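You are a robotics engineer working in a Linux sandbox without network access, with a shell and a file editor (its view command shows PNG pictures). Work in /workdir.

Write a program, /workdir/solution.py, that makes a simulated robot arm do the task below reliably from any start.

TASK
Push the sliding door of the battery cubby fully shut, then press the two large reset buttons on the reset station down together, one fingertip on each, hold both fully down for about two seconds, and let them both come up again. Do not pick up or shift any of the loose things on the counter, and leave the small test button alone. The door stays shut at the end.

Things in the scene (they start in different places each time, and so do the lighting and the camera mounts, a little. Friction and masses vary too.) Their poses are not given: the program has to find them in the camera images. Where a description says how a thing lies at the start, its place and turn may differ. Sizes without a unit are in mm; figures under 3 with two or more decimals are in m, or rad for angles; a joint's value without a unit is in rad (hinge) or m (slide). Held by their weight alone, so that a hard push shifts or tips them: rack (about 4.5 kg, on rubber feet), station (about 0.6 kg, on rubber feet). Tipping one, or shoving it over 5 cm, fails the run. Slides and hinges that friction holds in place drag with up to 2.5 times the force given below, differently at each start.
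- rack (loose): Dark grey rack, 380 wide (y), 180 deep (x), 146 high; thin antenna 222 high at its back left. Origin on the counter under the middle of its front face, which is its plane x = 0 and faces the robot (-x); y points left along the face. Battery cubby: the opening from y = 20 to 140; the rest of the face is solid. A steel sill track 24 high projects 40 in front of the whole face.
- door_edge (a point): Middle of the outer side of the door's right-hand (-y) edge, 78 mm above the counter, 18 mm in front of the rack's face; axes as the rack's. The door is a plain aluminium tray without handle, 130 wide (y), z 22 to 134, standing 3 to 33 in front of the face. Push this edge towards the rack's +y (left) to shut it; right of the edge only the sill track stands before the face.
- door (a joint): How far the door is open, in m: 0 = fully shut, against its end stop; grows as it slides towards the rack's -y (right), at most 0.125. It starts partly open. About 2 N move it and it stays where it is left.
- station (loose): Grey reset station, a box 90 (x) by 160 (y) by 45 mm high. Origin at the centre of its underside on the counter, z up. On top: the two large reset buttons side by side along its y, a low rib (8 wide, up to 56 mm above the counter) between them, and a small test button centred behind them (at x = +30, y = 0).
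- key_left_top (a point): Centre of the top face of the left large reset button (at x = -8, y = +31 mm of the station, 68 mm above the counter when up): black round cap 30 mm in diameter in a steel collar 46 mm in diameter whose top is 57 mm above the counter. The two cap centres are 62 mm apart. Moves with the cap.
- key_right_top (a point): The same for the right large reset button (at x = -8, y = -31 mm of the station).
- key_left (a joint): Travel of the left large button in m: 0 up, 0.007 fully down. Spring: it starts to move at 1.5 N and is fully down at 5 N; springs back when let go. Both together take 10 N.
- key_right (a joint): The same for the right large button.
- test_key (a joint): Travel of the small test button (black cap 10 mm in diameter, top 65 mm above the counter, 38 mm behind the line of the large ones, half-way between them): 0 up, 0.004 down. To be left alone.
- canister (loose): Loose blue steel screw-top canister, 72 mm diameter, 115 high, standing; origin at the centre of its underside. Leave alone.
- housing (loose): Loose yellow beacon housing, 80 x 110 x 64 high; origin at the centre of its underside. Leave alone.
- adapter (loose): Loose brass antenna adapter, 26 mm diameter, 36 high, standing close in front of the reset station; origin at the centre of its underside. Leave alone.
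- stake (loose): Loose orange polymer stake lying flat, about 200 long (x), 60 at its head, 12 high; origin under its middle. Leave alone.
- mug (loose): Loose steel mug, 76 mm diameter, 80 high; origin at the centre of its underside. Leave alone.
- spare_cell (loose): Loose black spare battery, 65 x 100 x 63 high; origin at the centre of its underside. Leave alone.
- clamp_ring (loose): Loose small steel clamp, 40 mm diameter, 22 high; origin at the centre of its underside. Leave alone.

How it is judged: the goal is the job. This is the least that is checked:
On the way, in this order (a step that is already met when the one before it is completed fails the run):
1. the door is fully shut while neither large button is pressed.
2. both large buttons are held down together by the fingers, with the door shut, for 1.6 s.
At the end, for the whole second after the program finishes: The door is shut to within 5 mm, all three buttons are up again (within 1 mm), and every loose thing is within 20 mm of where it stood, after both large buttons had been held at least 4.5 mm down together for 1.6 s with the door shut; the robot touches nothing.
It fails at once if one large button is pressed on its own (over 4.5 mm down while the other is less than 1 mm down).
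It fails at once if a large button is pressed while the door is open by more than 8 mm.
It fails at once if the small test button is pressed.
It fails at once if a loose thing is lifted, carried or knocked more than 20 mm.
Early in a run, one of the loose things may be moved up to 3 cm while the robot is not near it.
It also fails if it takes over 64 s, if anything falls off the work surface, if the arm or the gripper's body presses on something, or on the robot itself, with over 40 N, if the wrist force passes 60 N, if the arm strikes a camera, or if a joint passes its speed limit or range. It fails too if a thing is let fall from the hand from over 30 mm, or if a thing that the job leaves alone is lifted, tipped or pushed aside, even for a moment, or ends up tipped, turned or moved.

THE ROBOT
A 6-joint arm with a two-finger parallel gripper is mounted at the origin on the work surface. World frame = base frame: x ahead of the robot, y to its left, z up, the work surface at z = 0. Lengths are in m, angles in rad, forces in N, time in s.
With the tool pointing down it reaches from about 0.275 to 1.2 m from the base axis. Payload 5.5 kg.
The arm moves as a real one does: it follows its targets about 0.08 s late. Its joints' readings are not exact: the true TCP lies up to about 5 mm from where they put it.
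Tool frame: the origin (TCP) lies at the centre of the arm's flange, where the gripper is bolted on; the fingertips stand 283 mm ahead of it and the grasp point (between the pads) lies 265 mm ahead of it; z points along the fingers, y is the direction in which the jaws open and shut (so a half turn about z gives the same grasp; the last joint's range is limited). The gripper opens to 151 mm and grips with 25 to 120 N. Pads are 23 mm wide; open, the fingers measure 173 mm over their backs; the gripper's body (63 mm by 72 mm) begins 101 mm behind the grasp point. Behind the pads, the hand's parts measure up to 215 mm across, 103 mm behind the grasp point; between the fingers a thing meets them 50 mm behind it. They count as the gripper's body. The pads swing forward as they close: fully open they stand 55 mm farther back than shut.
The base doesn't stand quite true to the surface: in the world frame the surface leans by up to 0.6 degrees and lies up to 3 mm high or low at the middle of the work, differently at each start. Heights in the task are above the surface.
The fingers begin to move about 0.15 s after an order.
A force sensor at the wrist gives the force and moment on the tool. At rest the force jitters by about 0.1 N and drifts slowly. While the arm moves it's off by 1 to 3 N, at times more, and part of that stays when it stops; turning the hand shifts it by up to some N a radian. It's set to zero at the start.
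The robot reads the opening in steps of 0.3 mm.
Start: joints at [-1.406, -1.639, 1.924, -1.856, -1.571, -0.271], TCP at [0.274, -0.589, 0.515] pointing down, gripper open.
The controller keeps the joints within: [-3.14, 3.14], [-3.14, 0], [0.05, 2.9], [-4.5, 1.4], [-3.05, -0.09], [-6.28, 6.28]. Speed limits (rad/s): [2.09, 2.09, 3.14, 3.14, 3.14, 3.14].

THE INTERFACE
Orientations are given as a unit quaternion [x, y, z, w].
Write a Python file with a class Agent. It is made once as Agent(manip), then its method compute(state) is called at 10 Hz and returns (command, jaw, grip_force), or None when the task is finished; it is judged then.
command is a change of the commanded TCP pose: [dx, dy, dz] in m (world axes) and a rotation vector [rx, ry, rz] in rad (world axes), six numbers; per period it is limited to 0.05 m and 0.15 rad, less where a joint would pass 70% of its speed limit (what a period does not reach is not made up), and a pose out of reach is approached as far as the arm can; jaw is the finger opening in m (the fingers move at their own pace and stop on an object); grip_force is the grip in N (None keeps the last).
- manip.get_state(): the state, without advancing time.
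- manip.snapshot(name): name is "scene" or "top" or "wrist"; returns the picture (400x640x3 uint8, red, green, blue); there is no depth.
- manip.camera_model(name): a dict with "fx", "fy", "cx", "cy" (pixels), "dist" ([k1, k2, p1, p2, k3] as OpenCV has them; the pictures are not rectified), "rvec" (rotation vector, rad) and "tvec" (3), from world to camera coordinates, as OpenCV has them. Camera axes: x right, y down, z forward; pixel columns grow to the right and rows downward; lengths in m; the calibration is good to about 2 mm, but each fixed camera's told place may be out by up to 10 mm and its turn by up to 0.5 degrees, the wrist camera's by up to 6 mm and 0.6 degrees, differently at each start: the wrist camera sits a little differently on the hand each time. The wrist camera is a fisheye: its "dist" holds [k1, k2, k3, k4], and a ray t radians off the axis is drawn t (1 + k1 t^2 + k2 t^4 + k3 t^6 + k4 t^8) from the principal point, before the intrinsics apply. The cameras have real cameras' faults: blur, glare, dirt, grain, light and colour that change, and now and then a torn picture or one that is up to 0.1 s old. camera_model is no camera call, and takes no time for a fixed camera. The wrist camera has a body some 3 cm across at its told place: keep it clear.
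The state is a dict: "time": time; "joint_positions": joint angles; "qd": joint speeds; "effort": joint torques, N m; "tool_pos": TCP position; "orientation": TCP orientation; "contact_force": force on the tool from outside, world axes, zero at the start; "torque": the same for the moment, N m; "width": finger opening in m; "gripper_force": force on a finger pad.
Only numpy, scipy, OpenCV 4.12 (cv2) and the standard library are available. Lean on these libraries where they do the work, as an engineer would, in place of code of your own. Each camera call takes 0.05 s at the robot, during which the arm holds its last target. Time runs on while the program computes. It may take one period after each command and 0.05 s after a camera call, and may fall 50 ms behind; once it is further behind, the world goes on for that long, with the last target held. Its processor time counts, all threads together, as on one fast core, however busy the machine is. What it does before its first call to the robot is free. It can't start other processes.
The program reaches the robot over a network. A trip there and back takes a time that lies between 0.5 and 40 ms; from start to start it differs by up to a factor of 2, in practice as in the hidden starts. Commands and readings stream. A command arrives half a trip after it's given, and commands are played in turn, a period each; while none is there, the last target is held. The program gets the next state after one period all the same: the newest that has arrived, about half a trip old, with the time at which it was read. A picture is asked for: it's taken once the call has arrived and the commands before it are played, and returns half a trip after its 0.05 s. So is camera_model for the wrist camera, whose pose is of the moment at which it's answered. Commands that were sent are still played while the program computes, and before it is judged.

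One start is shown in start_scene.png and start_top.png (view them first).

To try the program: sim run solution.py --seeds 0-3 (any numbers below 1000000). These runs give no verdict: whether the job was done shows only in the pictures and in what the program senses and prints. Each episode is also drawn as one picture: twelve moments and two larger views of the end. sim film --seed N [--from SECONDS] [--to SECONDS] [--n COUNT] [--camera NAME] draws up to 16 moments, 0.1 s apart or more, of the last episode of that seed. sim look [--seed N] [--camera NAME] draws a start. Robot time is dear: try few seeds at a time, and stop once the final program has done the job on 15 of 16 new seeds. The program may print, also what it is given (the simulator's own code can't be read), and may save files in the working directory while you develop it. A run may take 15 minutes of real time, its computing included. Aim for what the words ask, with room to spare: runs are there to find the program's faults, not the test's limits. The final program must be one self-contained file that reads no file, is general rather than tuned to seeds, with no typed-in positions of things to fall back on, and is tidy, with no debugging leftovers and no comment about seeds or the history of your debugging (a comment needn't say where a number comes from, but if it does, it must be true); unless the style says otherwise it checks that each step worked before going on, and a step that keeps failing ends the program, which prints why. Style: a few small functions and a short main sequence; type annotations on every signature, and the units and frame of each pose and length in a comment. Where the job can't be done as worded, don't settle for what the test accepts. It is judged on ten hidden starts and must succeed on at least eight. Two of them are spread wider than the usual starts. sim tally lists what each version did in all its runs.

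View /workdir/start_scene.png

View /workdir/start_top.png

```bash
cd /workdir; ls -la; sim --help; sim run --help; sim look --help; sim film --help; nproc; python3 --version
```

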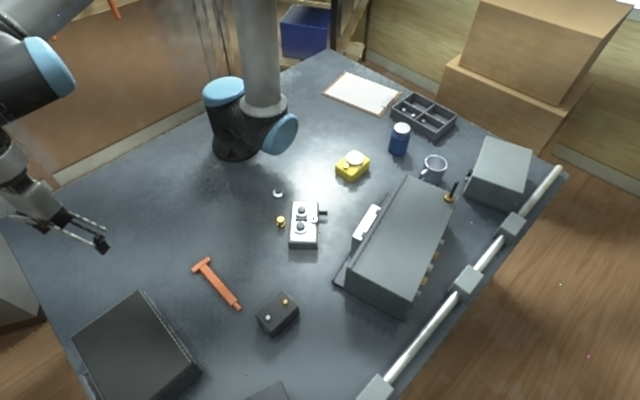

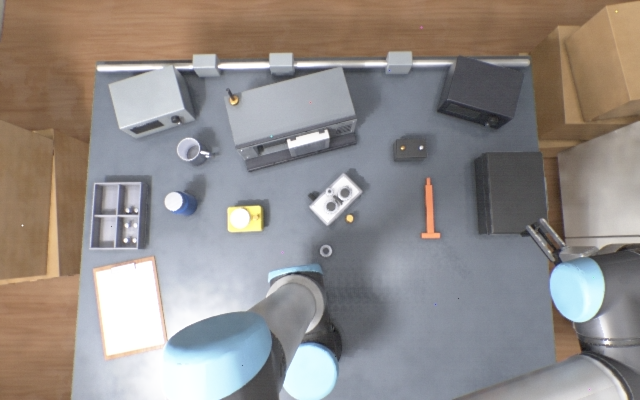

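```text
total 608
drwxr-xr-x  3 agent agent   4096 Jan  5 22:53 .
drwxr-xr-x 23 root  root    4096 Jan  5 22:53 ..
drwxr-xr-x  2 agent agent   4096 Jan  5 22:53 pics
-rw-r--r--  1 agent agent 291428 Jan  1  1970 start_scene.png
-rw-r--r--  1 agent agent 311605 Jan  1  1970 start_top.png
usage: sim [-h] {run,look,film,tally} ...

positional arguments:
  {run,look,film,tally}

options:
  -h, --help            show this help message and exit
usage: sim run [-h] [--seeds SEEDS] [--film] program

positional arguments:
  program

options:
  -h, --help     show this help message and exit
  --seeds SEEDS
  --film
usage: sim look [-h] [--seed SEED] [--camera CAMERA]

options:
  -h, --help       show this help message and exit
  --seed SEED
  --camera CAMERA
usage: sim film [-h] [--seed SEED] [--from START] [--to STOP] [--n N]
                [--camera CAMERA]

options:
  -h, --help       show this help message and exit
  --seed SEED
  --from START
  --to STOP
  --n N
  --camera CAMERA
4
Python 3.13.15
```

```bash
cd /workdir; for s in 0 1 2 3 4 5; do sim look --seed $s --camera top; done; sim look --seed 0 --camera wrist; ls -la pics; python3 -c "import cv2, scipy; print(cv2.__version__, scipy.__version__)"; python3 -c "import matplotlib"
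```

```text
picture: /workdir/pics/look_1.png
picture: /workdir/pics/look_2.png
picture: /workdir/pics/look_3.png
picture: /workdir/pics/look_4.png
picture: /workdir/pics/look_5.png
picture: /workdir/pics/look_6.png
picture: /workdir/pics/look_7.png
total 2228
drwxr-xr-x 2 agent agent   4096 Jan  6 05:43 .
drwxr-xr-x 3 agent agent   4096 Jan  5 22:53 ..
-rw-r--r-- 1 agent agent 266515 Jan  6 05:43 look_1.png
-rw-r--r-- 1 agent agent 269319 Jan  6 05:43 look_2.png
-rw-r--r-- 1 agent agent 473540 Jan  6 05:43 look_3.png
-rw-r--r-- 1 agent agent 326780 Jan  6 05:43 look_4.png
-rw-r--r-- 1 agent agent 274691 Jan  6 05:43 look_5.png
-rw-r--r-- 1 agent agent 261486 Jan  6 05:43 look_6.png
-rw-r--r-- 1 agent agent 388368 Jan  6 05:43 look_7.png
4.12.0 1.16.1
Traceback (most recent call last):
  File "<string>", line 1, in <module>
    import matplotlib
ModuleNotFoundError: No module named 'matplotlib'
```

```bash
cd /workdir; python3 -c "
import cv2,numpy as np
im=[cv2.imread(f'pics/look_{i}.png') for i in range(1,7)]
print(im[0].shape)
cv2.imwrite('m.png',np.vstack([np.hstack(im[i:i+2]) for i in (0,2,4)]))"
```

View /workdir/m.png

View /workdir/pics/look_7.png

```text
(400, 640, 3)
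```

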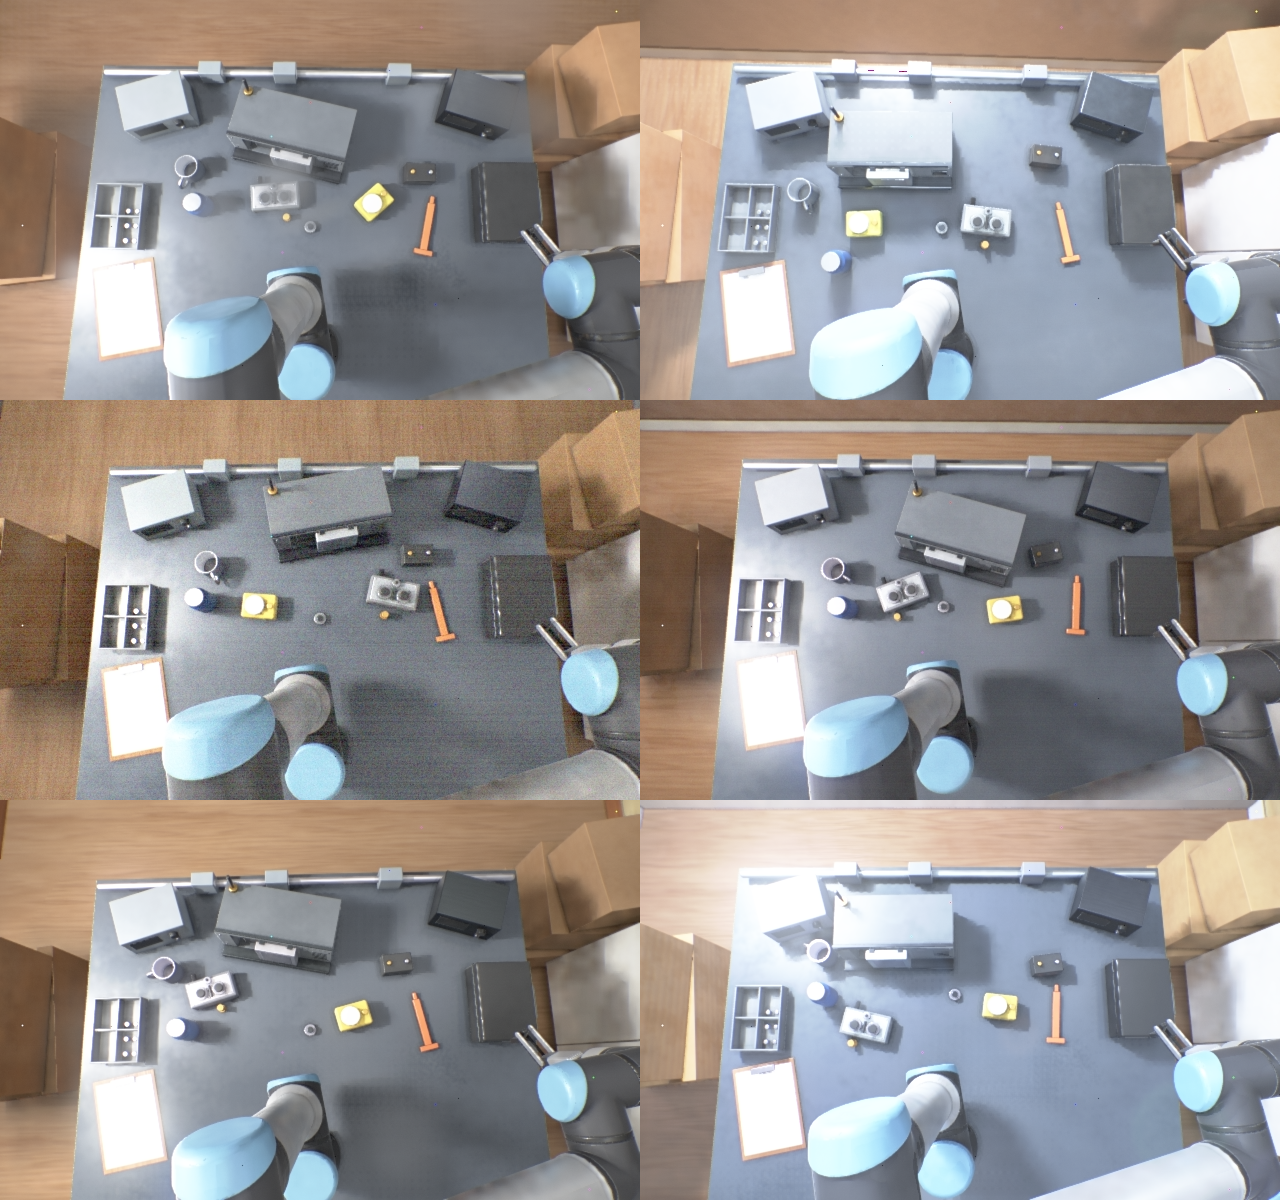

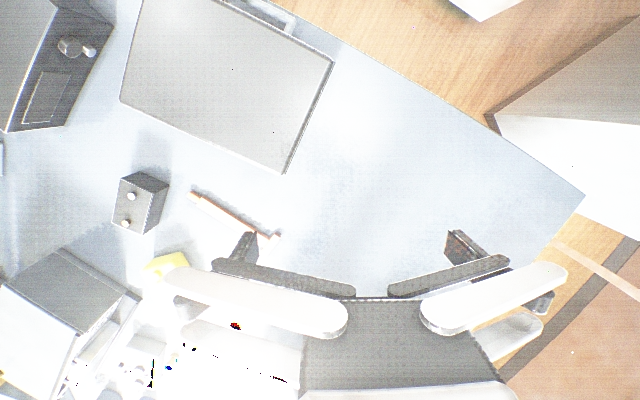

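```bash
cd /workdir; mkdir -p data; cat > probe0.py <<'E'
import numpy as np, cv2, pickle, time
from scipy.spatial.transform import Rotation as R
class Agent:
    def __init__(s,m): s.m=m
    def compute(s,st):
        np.set_printoptions(precision=4,suppress=True)
        print(st)
        for n in ('top','scene','wrist'):
            c=s.m.camera_model(n); print(n,c)
            Rc=R.from_rotvec(np.array(c['rvec'])).as_matrix(); p=-Rc.T@np.array(c['tvec']); print('pos',p,'\naxes',Rc)
        Rt=R.from_quat(st['orientation']).as_matrix()
        print('Rt',Rt,'cam in tool',Rt.T@(p-st['tool_pos']),Rt.T@Rc.T)
        return None
E
sim run probe0.py --seeds 0
```

```text
seed 0: ran (1.34 s)
  peaks (forces smoothed over 0.04 s; joint_speed as a share of its limit): {'wrist_N': 0.04, 'joint_speed': 0.0}
  printed:
    {'time': 0.0, 'joint_positions': array([-1.406 , -1.6387,  1.9242, -1.8563, -1.5708, -0.271 ]), 'qd': array([ 0.0002, -0.    , -0.0013, -0.0003, -0.0006, -0.0001]), 'effort': array([ -0.2045, -39.7321, -47.2312,  -4.5446,  -0.0086,   0.0029]), 'tool_pos': array([ 0.2744, -0.5893,  0.5152]), 'orientation': array([ 0.8432, -0.5375, -0.    ,  0.    ]), 'contact_force': array([0., 0., 0.]), 'torque': array([-0.0001, -0.0009,  0.0006]), 'gripper_force': 0.0, 'width': 0.150784}
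    top {'fx': 360.275, 'fy': 359.83333333333337, 'cx': 318.41666666666663, 'cy': 201.28333333333333, 'dist': array([-0.0535,  0.0622,  0.    ,  0.0009, -0.0204]), 'rvec': array([ 2.1456, -2.1292,  0.1605]), 'tvec': array([-0.03  ,  0.4813,  1.16  ])}
    pos [ 0.2955 -0.0343  1.2205] 
    axes [[ 0.0081 -1.     -0.0055]
     [-0.9878 -0.0072 -0.1554]
     [ 0.1553  0.0067 -0.9878]]
    scene {'fx': 354.7666666666667, 'fy': 354.7666666666667, 'cx': 319.5, 'cy': 199.5, 'dist': array([-0.05,  0.06,  0.  ,  0.  ,  0.  ]), 'rvec': array([ 2.3062,  0.9738, -0.327 ]), 'tvec': array([-0.3041, -0.2307,  1.4271])}
    pos [ 0.968  -0.5333  0.9802] 
    axes [[ 0.6994  0.7147  0.0084]
     [ 0.5648 -0.5455 -0.6192]
     [-0.438   0.4378 -0.7852]]
    wrist {'fx': 237.05, 'fy': 237.6, 'cx': 319.5, 'cy': 199.5, 'dist': array([0.3497, 0.0012, 0.    , 0.    ]), 'rvec': array([-0.6527,  2.9451,  0.5371]), 'tvec': array([0.0243, 0.5362, 0.6894])}
    pos [ 0.3368 -0.6651  0.4558] 
    axes [[-0.9064 -0.4225 -0.0001]
     [-0.3953  0.848   0.353 ]
     [-0.1491  0.32   -0.9356]]
    Rt [[ 0.4221 -0.9065 -0.    ]
     [-0.9065 -0.4221 -0.    ]
     [ 0.      0.     -1.    ]] cam in tool [ 0.095  -0.0245  0.0594] [[ 0.0004 -0.9356 -0.353 ]
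     [ 1.      0.0004  0.    ]
     [ 0.0001 -0.353   0.9356]]
1 run
```

```bash
cd /workdir; cat > probe1.py <<'E'
import numpy as np, pickle, time
class Agent:
    def __init__(s,m): s.m=m
    def compute(s,st):
        d={n:([s.m.snapshot(n) for _ in range(3)],s.m.camera_model(n)) for n in ('top','scene')}
        f=f'/workdir/data/fix_{time.time_ns()}.pkl'
        pickle.dump(d,open(f,'wb')); print(f)
        return None
E
sim run probe1.py --seeds 0-15 | tee log1.txt | grep -v peaks | head -20; ls data
```

```text
seed 0: ran (1.84 s)
  printed:
    /workdir/data/fix_1799215081071607584.pkl
seed 1: ran (1.83 s)
  printed:
    /workdir/data/fix_1799215080482685799.pkl
seed 2: ran (1.78 s)
  printed:
    /workdir/data/fix_1799215080469448620.pkl
seed 3: ran (1.84 s)
  printed:
    /workdir/data/fix_1799215080174375507.pkl
seed 4: ran (1.84 s)
  printed:
    /workdir/data/fix_1799215085579679685.pkl
seed 5: ran (1.78 s)
  printed:
    /workdir/data/fix_1799215085721554377.pkl
seed 6: ran (1.83 s)
  printed:
fix_1799215080174375507.pkl
fix_1799215080469448620.pkl
fix_1799215080482685799.pkl
fix_1799215081071607584.pkl
fix_1799215085579679685.pkl
fix_1799215085721554377.pkl
fix_1799215087223917537.pkl
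fix_1799215087415817846.pkl
fix_1799215091844354612.pkl
fix_1799215091857955641.pkl
fix_1799215093453498026.pkl
fix_1799215093747875798.pkl
fix_1799215097689088583.pkl
fix_1799215098272898079.pkl
fix_1799215099291121918.pkl
fix_1799215099790589308.pkl
```

```bash
cd /workdir; cat > ren.py <<'E'
import re,sys,os
s=None
for l in open(sys.argv[1]):
    m=re.match(r'seed (\d+)',l)
    if m: s=m[1]
    m=re.search(r'(/workdir/data/(\w+?)_\d{15,}\.pkl)',l)
    if m and os.path.exists(m[1]): os.rename(m[1],f'/workdir/data/{m[2]}_{s}.pkl')
E
python3 ren.py log1.txt; python3 -c "
import cv2,numpy as np,pickle
for n,(a,b,c,d) in (('top',(50,260,140,460)),('scene',(130,340,200,520))):
  im=[]
  for i in range(16):
    D=pickle.load(open(f'data/fix_{i}.pkl','rb'))
    x=np.median(D[n][0],0).astype('u1')[a:b,c:d,::-1]
    im.append(cv2.resize(x,None,fx=1.5,fy=1.5,interpolation=cv2.INTER_CUBIC))
  cv2.imwrite(f'm_{n}.png',np.vstack([np.hstack(im[i:i+4]) for i in (0,4,8,12)]))"
```

View /workdir/m_top.png

View /workdir/m_scene.png

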